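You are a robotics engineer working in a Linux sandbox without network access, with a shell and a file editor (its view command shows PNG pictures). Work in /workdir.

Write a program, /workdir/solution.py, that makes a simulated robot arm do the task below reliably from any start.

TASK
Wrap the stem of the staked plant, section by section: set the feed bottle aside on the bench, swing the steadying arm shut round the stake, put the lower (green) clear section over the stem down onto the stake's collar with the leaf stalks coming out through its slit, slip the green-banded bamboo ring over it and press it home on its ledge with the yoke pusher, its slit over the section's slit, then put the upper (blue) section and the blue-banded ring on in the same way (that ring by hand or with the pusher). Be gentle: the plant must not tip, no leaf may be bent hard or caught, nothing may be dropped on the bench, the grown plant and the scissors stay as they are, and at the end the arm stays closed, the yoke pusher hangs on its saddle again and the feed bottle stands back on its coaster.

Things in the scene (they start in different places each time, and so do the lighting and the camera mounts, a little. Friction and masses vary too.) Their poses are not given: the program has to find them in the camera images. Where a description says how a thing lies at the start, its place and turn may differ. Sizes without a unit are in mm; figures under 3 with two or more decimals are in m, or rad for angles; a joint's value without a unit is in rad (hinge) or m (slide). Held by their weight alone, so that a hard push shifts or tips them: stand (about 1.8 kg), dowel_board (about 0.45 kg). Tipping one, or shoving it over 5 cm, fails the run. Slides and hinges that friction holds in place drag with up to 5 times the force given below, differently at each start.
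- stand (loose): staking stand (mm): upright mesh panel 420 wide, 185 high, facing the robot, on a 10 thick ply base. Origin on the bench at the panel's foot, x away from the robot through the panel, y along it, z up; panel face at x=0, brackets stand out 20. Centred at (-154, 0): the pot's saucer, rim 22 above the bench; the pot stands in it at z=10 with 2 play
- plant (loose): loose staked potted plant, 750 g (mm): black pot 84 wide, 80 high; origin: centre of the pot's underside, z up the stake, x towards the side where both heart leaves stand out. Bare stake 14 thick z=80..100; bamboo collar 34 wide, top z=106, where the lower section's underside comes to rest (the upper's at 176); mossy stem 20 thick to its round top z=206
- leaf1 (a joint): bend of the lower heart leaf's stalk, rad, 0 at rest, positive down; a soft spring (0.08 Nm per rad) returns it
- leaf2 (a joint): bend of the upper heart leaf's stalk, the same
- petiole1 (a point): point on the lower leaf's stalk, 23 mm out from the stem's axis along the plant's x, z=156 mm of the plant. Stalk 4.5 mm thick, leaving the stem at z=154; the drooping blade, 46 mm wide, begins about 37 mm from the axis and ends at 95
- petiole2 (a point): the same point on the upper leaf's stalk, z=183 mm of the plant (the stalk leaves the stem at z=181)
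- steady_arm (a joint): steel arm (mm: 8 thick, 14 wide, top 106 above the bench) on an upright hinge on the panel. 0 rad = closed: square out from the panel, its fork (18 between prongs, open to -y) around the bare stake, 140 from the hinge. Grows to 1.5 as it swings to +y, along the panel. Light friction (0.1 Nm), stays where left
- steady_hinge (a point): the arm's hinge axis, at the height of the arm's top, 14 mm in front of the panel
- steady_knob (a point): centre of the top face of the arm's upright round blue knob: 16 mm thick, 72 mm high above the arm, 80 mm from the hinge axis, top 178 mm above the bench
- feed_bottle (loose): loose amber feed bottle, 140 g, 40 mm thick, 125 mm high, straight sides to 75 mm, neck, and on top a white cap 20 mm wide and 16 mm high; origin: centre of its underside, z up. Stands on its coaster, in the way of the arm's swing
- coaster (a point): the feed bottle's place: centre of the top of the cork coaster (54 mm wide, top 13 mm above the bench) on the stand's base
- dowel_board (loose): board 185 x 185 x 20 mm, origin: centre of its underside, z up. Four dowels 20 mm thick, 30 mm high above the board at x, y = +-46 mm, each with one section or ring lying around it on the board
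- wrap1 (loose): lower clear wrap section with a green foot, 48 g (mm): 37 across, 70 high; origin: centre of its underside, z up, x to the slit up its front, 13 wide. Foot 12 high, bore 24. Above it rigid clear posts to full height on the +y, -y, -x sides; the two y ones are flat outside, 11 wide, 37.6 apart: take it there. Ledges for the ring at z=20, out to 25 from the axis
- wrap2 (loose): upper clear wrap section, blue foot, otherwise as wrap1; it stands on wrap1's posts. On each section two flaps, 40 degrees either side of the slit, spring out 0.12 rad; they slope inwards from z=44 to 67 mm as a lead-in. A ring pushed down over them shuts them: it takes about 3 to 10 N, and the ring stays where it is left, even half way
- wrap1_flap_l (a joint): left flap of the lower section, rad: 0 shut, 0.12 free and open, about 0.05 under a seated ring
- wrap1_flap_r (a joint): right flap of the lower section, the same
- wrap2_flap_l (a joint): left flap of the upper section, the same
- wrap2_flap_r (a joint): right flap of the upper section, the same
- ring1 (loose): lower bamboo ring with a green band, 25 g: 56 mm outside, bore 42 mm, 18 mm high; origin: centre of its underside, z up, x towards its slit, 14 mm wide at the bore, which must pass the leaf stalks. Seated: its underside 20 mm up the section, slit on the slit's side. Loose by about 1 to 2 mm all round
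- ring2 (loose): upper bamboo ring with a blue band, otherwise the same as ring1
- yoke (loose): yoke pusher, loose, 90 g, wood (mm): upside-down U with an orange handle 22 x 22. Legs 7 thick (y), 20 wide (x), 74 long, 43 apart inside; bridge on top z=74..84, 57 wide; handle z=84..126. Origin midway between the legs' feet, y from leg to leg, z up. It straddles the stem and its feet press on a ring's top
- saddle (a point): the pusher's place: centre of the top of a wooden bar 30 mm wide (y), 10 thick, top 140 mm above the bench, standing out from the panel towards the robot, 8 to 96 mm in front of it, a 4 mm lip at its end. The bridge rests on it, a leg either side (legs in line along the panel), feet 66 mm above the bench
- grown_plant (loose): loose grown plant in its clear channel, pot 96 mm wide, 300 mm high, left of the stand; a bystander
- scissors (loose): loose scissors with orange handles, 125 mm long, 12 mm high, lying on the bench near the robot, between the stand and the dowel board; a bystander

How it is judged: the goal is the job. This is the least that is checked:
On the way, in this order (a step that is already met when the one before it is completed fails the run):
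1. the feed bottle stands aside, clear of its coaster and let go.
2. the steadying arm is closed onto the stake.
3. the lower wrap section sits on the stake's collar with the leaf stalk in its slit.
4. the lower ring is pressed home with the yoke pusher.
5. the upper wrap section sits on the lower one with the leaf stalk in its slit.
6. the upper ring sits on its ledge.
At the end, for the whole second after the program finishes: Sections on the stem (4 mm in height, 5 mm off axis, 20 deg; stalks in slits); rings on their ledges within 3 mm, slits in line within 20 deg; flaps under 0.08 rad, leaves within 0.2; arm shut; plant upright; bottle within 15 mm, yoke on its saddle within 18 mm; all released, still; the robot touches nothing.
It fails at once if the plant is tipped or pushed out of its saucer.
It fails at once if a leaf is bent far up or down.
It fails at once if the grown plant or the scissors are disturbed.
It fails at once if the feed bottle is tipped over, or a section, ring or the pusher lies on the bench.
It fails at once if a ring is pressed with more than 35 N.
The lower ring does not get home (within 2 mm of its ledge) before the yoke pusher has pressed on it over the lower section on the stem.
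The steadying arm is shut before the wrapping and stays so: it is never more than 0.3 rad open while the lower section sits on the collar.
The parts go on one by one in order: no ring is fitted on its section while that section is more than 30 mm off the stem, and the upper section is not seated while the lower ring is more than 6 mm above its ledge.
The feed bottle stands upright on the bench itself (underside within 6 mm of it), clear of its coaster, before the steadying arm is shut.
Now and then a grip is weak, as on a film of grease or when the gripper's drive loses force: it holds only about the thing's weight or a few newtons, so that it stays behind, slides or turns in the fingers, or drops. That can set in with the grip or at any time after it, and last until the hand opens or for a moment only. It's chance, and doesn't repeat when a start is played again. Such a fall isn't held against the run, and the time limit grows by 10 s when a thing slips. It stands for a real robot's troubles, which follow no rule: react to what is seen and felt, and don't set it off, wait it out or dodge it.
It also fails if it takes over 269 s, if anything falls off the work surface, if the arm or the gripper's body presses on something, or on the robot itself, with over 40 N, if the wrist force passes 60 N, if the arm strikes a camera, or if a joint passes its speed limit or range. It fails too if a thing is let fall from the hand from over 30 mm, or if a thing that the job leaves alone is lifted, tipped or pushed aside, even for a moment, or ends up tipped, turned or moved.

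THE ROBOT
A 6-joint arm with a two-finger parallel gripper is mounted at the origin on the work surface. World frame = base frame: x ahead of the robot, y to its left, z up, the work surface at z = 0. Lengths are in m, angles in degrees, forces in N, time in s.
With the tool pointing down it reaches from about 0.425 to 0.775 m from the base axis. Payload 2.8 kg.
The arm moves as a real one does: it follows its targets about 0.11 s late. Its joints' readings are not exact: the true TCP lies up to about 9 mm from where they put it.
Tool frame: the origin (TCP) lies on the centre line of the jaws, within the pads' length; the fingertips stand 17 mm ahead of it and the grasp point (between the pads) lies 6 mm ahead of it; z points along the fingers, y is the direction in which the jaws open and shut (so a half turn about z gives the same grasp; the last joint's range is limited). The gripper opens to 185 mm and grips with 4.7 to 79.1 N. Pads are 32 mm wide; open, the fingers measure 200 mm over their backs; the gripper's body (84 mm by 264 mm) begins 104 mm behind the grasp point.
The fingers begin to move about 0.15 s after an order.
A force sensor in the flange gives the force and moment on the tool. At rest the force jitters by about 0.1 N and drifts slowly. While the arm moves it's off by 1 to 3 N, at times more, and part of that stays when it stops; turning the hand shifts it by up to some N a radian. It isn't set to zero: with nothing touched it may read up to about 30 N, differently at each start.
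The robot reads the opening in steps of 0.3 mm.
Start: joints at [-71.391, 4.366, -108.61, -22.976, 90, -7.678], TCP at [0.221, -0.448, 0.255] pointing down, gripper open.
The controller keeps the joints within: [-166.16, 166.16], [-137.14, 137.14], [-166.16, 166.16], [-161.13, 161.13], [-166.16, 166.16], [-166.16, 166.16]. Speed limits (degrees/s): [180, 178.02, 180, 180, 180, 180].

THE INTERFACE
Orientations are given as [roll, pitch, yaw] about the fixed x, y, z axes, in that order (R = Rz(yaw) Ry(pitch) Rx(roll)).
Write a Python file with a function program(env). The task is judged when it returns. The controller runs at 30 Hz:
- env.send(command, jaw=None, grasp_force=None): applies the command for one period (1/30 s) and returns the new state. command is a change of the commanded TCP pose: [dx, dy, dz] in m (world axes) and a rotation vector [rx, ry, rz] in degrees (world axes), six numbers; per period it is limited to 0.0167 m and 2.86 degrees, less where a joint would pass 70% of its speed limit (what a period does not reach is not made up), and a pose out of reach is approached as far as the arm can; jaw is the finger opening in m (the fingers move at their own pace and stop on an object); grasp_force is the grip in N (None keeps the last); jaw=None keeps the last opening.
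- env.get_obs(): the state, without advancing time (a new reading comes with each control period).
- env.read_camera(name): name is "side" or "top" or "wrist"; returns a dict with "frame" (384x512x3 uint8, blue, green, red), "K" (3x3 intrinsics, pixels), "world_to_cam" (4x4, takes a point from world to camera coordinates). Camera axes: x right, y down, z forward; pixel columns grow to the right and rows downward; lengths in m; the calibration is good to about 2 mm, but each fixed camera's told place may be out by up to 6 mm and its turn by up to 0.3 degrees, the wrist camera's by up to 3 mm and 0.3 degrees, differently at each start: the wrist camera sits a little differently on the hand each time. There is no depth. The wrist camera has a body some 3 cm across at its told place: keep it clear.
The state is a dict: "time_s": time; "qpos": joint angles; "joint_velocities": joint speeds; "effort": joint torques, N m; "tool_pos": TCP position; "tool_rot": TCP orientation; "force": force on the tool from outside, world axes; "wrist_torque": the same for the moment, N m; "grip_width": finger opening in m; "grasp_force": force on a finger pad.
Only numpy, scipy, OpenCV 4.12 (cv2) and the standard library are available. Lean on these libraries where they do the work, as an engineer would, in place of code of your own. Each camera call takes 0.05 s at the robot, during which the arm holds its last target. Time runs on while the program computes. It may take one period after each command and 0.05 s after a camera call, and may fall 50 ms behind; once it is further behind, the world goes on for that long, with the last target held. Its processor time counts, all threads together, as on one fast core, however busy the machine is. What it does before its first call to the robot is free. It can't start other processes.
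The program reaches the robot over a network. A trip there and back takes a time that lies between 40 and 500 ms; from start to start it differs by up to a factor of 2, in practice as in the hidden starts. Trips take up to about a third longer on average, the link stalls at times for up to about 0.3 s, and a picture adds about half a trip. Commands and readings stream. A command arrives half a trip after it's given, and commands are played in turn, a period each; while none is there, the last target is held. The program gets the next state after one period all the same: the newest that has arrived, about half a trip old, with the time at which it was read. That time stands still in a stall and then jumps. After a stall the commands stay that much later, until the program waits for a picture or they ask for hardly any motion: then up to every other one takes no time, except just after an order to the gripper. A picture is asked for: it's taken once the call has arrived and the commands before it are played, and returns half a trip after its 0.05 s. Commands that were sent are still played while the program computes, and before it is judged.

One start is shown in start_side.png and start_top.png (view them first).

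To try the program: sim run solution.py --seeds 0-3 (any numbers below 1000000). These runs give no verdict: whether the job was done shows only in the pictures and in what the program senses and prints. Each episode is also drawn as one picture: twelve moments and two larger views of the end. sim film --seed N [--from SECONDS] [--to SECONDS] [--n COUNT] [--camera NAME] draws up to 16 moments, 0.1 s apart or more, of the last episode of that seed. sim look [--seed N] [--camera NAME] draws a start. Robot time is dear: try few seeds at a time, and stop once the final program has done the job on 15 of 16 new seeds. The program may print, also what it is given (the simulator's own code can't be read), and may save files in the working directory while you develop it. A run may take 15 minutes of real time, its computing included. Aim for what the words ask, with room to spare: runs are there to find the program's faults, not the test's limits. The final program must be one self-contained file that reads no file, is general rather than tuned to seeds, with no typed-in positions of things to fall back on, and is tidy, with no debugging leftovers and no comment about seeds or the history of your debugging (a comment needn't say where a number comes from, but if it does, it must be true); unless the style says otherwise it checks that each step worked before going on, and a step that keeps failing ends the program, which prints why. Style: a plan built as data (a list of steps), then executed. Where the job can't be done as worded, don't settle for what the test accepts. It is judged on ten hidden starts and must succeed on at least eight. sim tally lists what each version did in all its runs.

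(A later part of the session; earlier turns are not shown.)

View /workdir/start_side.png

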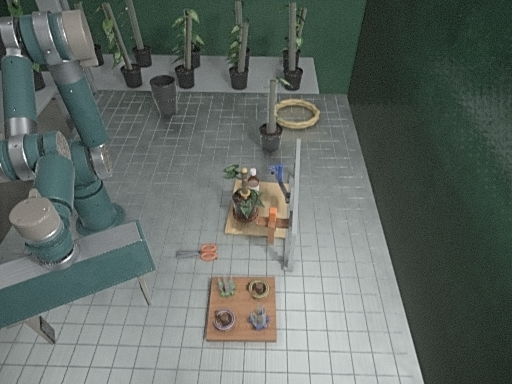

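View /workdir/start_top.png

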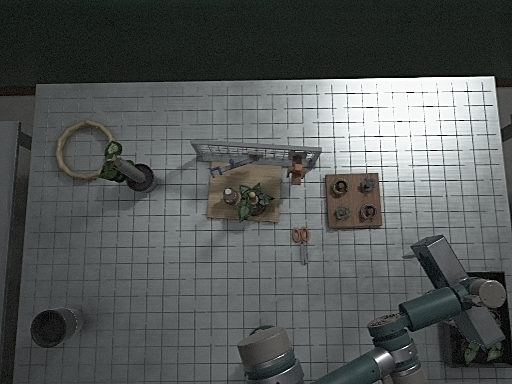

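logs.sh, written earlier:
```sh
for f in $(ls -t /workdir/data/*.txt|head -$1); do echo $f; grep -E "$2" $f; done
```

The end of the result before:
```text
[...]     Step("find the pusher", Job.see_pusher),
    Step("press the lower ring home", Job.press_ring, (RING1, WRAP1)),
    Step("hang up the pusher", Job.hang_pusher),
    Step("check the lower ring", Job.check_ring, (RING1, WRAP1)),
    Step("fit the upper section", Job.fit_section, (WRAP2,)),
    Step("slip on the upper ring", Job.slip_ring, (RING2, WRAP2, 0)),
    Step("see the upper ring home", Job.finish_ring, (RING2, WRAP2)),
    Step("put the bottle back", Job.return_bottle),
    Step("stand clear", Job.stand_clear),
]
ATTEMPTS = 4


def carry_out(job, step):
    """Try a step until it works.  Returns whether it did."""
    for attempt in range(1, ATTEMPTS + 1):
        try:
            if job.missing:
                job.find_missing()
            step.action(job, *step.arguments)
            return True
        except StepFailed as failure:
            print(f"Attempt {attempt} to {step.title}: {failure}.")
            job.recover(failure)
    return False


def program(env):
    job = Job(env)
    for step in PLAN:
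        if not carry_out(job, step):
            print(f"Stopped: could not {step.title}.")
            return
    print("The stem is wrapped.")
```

```bash
cd /workdir && ls -t pics | head -8; ls -t data | head -8; cat dev/ov.py dev/logs.sh; for f in $(ls -t data/run_*.txt | head -20); do grep -E 'find #1 ' $f | awk '{printf "%s %s | ", $4, $NF}'; echo; done; awk 'length>120' solution.py; python3 -m pyflakes solution.py
```

View /workdir/pics/film_33_100.png

```text
film_33_104.png
film_33_103.png
film_33_100.png
film_33_20.png
film_29_105.png
film_29_104.png
film_29_103.png
film_29_102.png
run_231759_228.txt
run_231759_228.pkl
run_231733_168.txt
run_231733_168.pkl
run_231717_165.txt
run_231717_165.pkl
run_231667_386.txt
run_231667_386.pkl
import sys,glob,os;sys.path.insert(0,'dev');sys.path.insert(0,'.')
from show import *;from solution import *;import pickle
np.set_printoptions(precision=1,suppress=True,linewidth=200)
def load(tag):
    f=max(glob.glob('data/run_*%s*.pkl'%('' if tag=='last' else tag)),key=os.path.getmtime);return pickle.load(open(f,'rb'))
def tile(R,i,r=75,size=400):
    c=R['shots'][i];F=[f for f in R['finds'] if f[0]==i];v=View(c,c.get('cam',told_pose(c)));s=size/2/r
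    ctr=v.project(placed(np.vstack(F[-1][1]).mean(0),F[-1][4])) if F and r<150 else np.array([285,215. if r<150 else 192])
    im=np.clip(crop(c['frame'],ctr,r,s)*1.3,0,255).astype(np.uint8);im=cv2.resize(im,(size,size))
    for f in F[-1:]:
        for so in f[1]:
            cv2.polylines(im,[cv2.convexHull(np.int32((v.project(placed(so,f[4]))-ctr+r)*s))],True,(0,0,255),1)
    cv2.putText(im,'#%d %.0fs %s'%(i,c['t'],'%.2f'%F[-1][5] if F else ''),(4,18),0,.6,(0,255,255),2);return im
def ticks(R,a,b,n=3):
    T=[t for t in R['ticks'] if a<=t[0]['time_s']<=b];f0=T[0][0]['force'];m0=T[0][0]['wrist_torque']
    for o,g,tr in T[::n]: print('%.2f z%.1f'%(o['time_s'],o['tool_pos'][2]*1e3),'e',o['tool_pos']*1e3-g[:3],'tr',tr[:3],'F',o['force']-f0,'M',(o['wrist_torque']-m0)*10,'w%.1f g%.1f'%(o['grip_width']*1e3,o['grasp_force']))
if __name__=='__main__':
    R=load(sys.argv[1])
    if sys.argv[2]=='t': ticks(R,float(sys.argv[3]),float(sys.argv[4]),int(sys.argv[5]))
    else: grid([tile(R,i,int(sys.argv[4]) if len(sys.argv)>4 else 75) for i in range(int(sys.argv[2]),min(int(sys.argv[3])+1,len(R['shots'])))],5)
for f in $(ls -t /workdir/data/*.txt|head -$1); do echo $f; grep -E "$2" $f; done
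wood 0.82 | wood 1.07 | red 0.63 | black 0.52 | 
wood 0.84 | wood 1.05 | red 0.75 | black 0.57 | 
wood 0.75 | wood 0.87 | red 0.55 | black 0.54 | 
wood 0.81 | wood 1.00 | red 0.56 | black 0.34 | 
wood 0.82 | wood 1.02 | red 0.69 | black 0.43 | 
wood 0.82 | wood 0.80 | red 0.57 | black 0.32 | 
wood 0.84 | wood 1.05 | red 0.75 | black 0.57 | 
wood 0.71 | wood 1.05 | red 0.66 | black 0.52 | 
wood 0.82 | wood 1.07 | red 0.63 | black 0.52 | 
wood 0.75 | wood 0.87 | red 0.55 | black 0.54 | 
wood 0.65 | wood 0.81 | red 0.47 | black 0.32 | 
wood 0.81 | wood 1.00 | red 0.56 | black 0.34 | 
wood 0.82 | wood 0.98 | red 0.71 | black 0.13 | 
wood 0.84 | wood 1.02 | red 0.74 | black 0.35 | 
wood 0.82 | wood 1.02 | red 0.76 | black 0.56 | 
wood 0.78 | wood 1.03 | red 0.64 | black 0.68 | 
wood 0.80 | wood 1.03 | red 0.77 | black 0.60 | 
wood 0.83 | wood 1.01 | red 0.55 | black 0.15 | 
wood 0.75 | wood 0.87 | red 0.55 | black 0.55 | 
wood 0.65 | wood 0.81 | red 0.47 | black 0.47 | 
BOTTLE = Thing("feed bottle", Mark(SHOULDER, "amber", CAP, [(10, 125), (20, 75)]), 4, 125, 20, 107, 35, 45, False, False)
```

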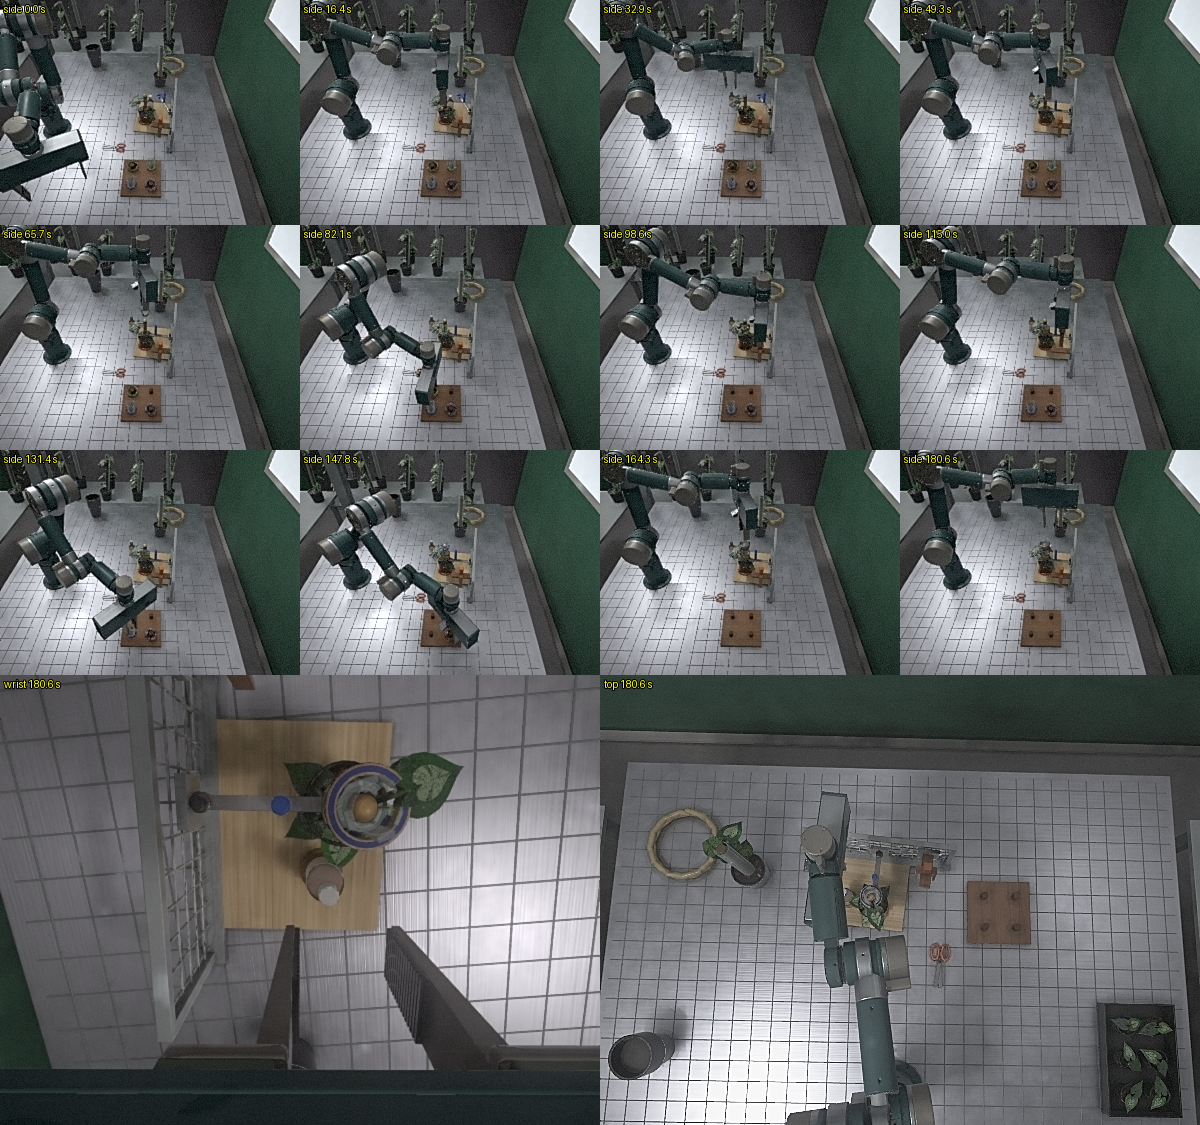

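```bash
cd /workdir && cat > dev/t11.py <<'E'
from ov import *
fs=sorted(glob.glob('data/run_*.pkl'),key=os.path.getmtime)[::-1]
for f in fs[:4]:
    R=pickle.load(open(f,'rb'))
    st=[(float(l.split()[0]),l[7:]) for l in R['log'] if l[7]!=' ' and 'FAILED' not in l]+[(999,'')]
    t=np.array([x[0]['time_s'] for x in R['ticks']]);F=np.array([x[0]['force'] for x in R['ticks']])
    print([(n[:14],round(float((F[(t>=a)&(t<b),2]-np.median(F[(t>=a)&(t<b),2])).max()),1)) for (a,n),(b,_) in zip(st,st[1:]) if ((t>=a)&(t<b)).sum()>60])
ims=[];seen=set()
for f in fs:
    k=f[-7:]
    if k in seen: continue
    seen.add(k)
    R=pickle.load(open(f,'rb'));c=R['shots'][1];v=View(c,told_pose(c))
    F=[x for x in R['finds'] if x[0]==1 and x[2]=='black']
    if not F: continue
    ims.append(tile(R,1,70,300));S=[x for x in R['finds'] if x[0]==1][0][4];print(k,turned(F[0][4][:3]-S[:3],-S[3]),F[0][5])
grid(ims,5)
E
PYTHONPATH=dev python3 dev/t11.py
```

View /workdir/dev/m.png

```text
Traceback (most recent call last):
  File "/workdir/dev/t11.py", line 1, in <module>
    from ov import *
  File "/workdir/dev/ov.py", line 2, in <module>
    from show import *;from solution import *;import pickle
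    ^^^^^^^^^^^^^^^^^^
  File "/workdir/dev/show.py", line 1, in <module>
    import cv2,numpy as np
ModuleNotFoundError: No module named 'cv2'
```

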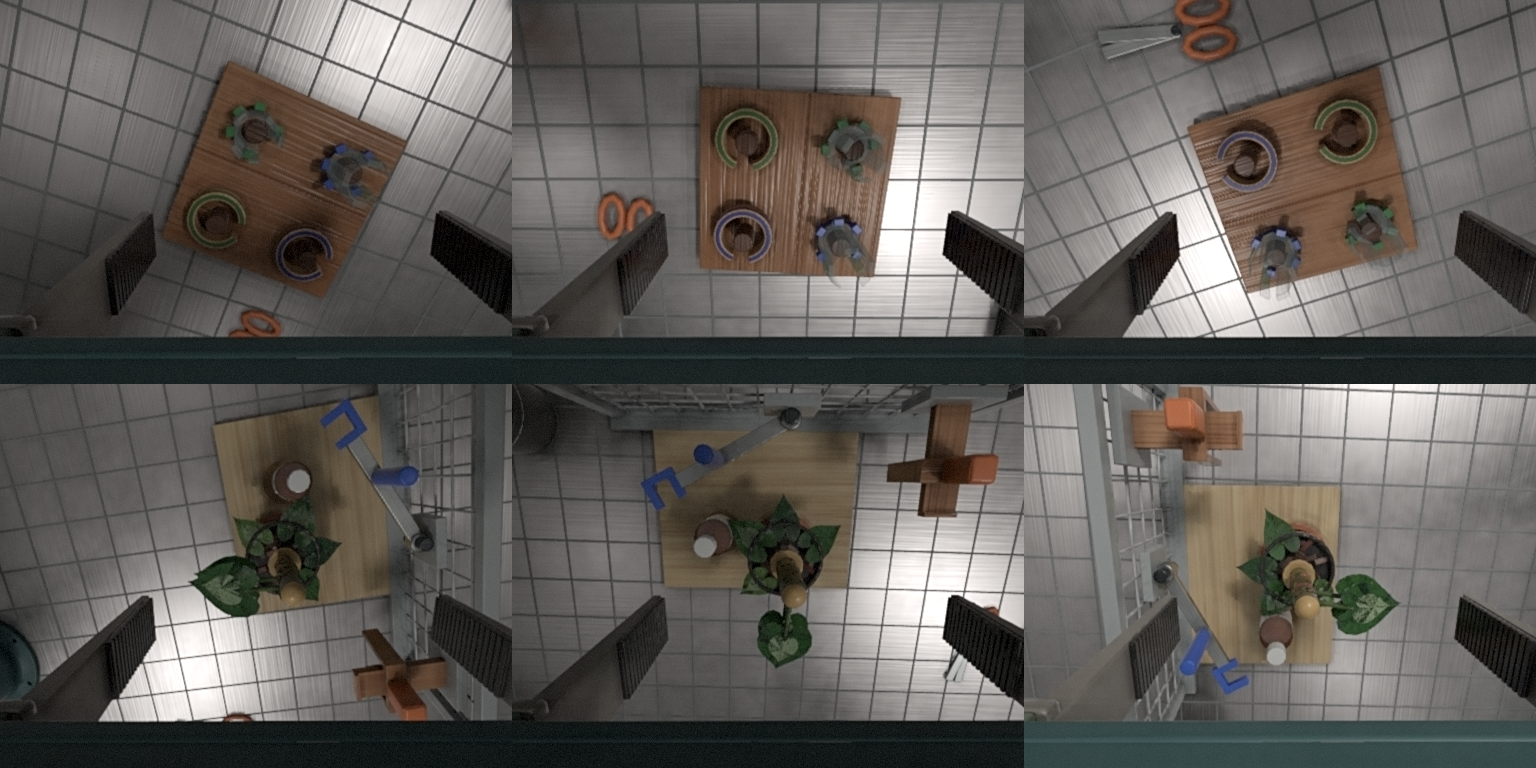

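```bash
cd /workdir && python3 dev/t11.py
```

View /workdir/dev/m.png

```text
[('survey with th', 19.6), ('set the bottle', 12.7), ('shut the stead', 14.9), ('fit the lower ', 2.8), ('fit the lower ', 21.7), ('slip on the lo', 9.3), ('press the lowe', 23.9), ('hang up the pu', 14.1), ('check the lowe', 14.8), ('fit the upper ', 12.2), ('slip on the up', 20.9), ('put the bottle', 13.8)]
[('survey with th', 17.9), ('set the bottle', 12.6), ('shut the stead', 14.5), ('fit the lower ', 2.3), ('fit the lower ', 17.6), ('slip on the lo', 8.9), ('press the lowe', 23.8), ('hang up the pu', 13.9), ('check the lowe', 13.1), ('fit the upper ', 2.2), ('fit the upper ', 14.3), ('slip on the up', 23.4), ('put the bottle', 24.5)]
[('survey with th', 14.7), ('set the bottle', 14.8), ('shut the stead', 12.1), ('fit the lower ', 15.5), ('slip on the lo', 6.5), ('press the lowe', 22.0), ('hang up the pu', 12.9), ('check the lowe', 11.0), ('fit the upper ', 16.7), ('slip on the up', 19.7), ('put the bottle', 12.3)]
[('survey with th', 15.4), ('set the bottle', 12.4), ('shut the stead', 16.2), ('fit the lower ', 13.1), ('slip on the lo', 8.7), ('press the lowe', 19.9), ('hang up the pu', 18.8), ('fit the upper ', 14.1), ('slip on the up', 19.4), ('put the bottle', 11.3)]
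228.pkl [-105.8  372.6    0. ] 0.5192015767097473
168.pkl [ -3.3 433.    0. ] 0.5723230838775635
165.pkl [ -9.1 401.7   0. ] 0.5365186333656311
386.pkl [-83.8 383.9   0. ] 0.3355628550052643
579.pkl [-37.3 431.9   0. ] 0.4281732439994812
992.pkl [-64.5 401.7   0. ] 0.32046857476234436
989.pkl [ 17.6 339.    0. ] 0.5193459391593933
277.pkl [-64.6 282.8   0. ] 0.32119911909103394
231.pkl [-117.2  397.1    0. ] 0.13128024339675903
454.pkl [-83.3 497.8   0. ] 0.34594765305519104
326.pkl [  1.4 554.9   0. ] 0.5620958805084229
581.pkl [ 26.7 363.3   0. ] 0.6788739562034607
4_4.pkl [-25.3 328.4   0. ] 0.6019211411476135
163.pkl [-84.7 445.8   0. ] 0.15435026586055756
172.pkl [-55.3 540.6   0. ] 0.4686574935913086
_77.pkl [-82.6 272.8   0. ] 0.4902075529098511
6_4.pkl [-22.5 327.7   0. ] 0.6028649806976318
561.pkl [-53.9 399.4   0. ] 0.5272964239120483
8_4.pkl [-23.8 328.4   0. ] 0.5994711518287659
2_4.pkl [-23.8 328.4   0. ] 0.5994711518287659
```

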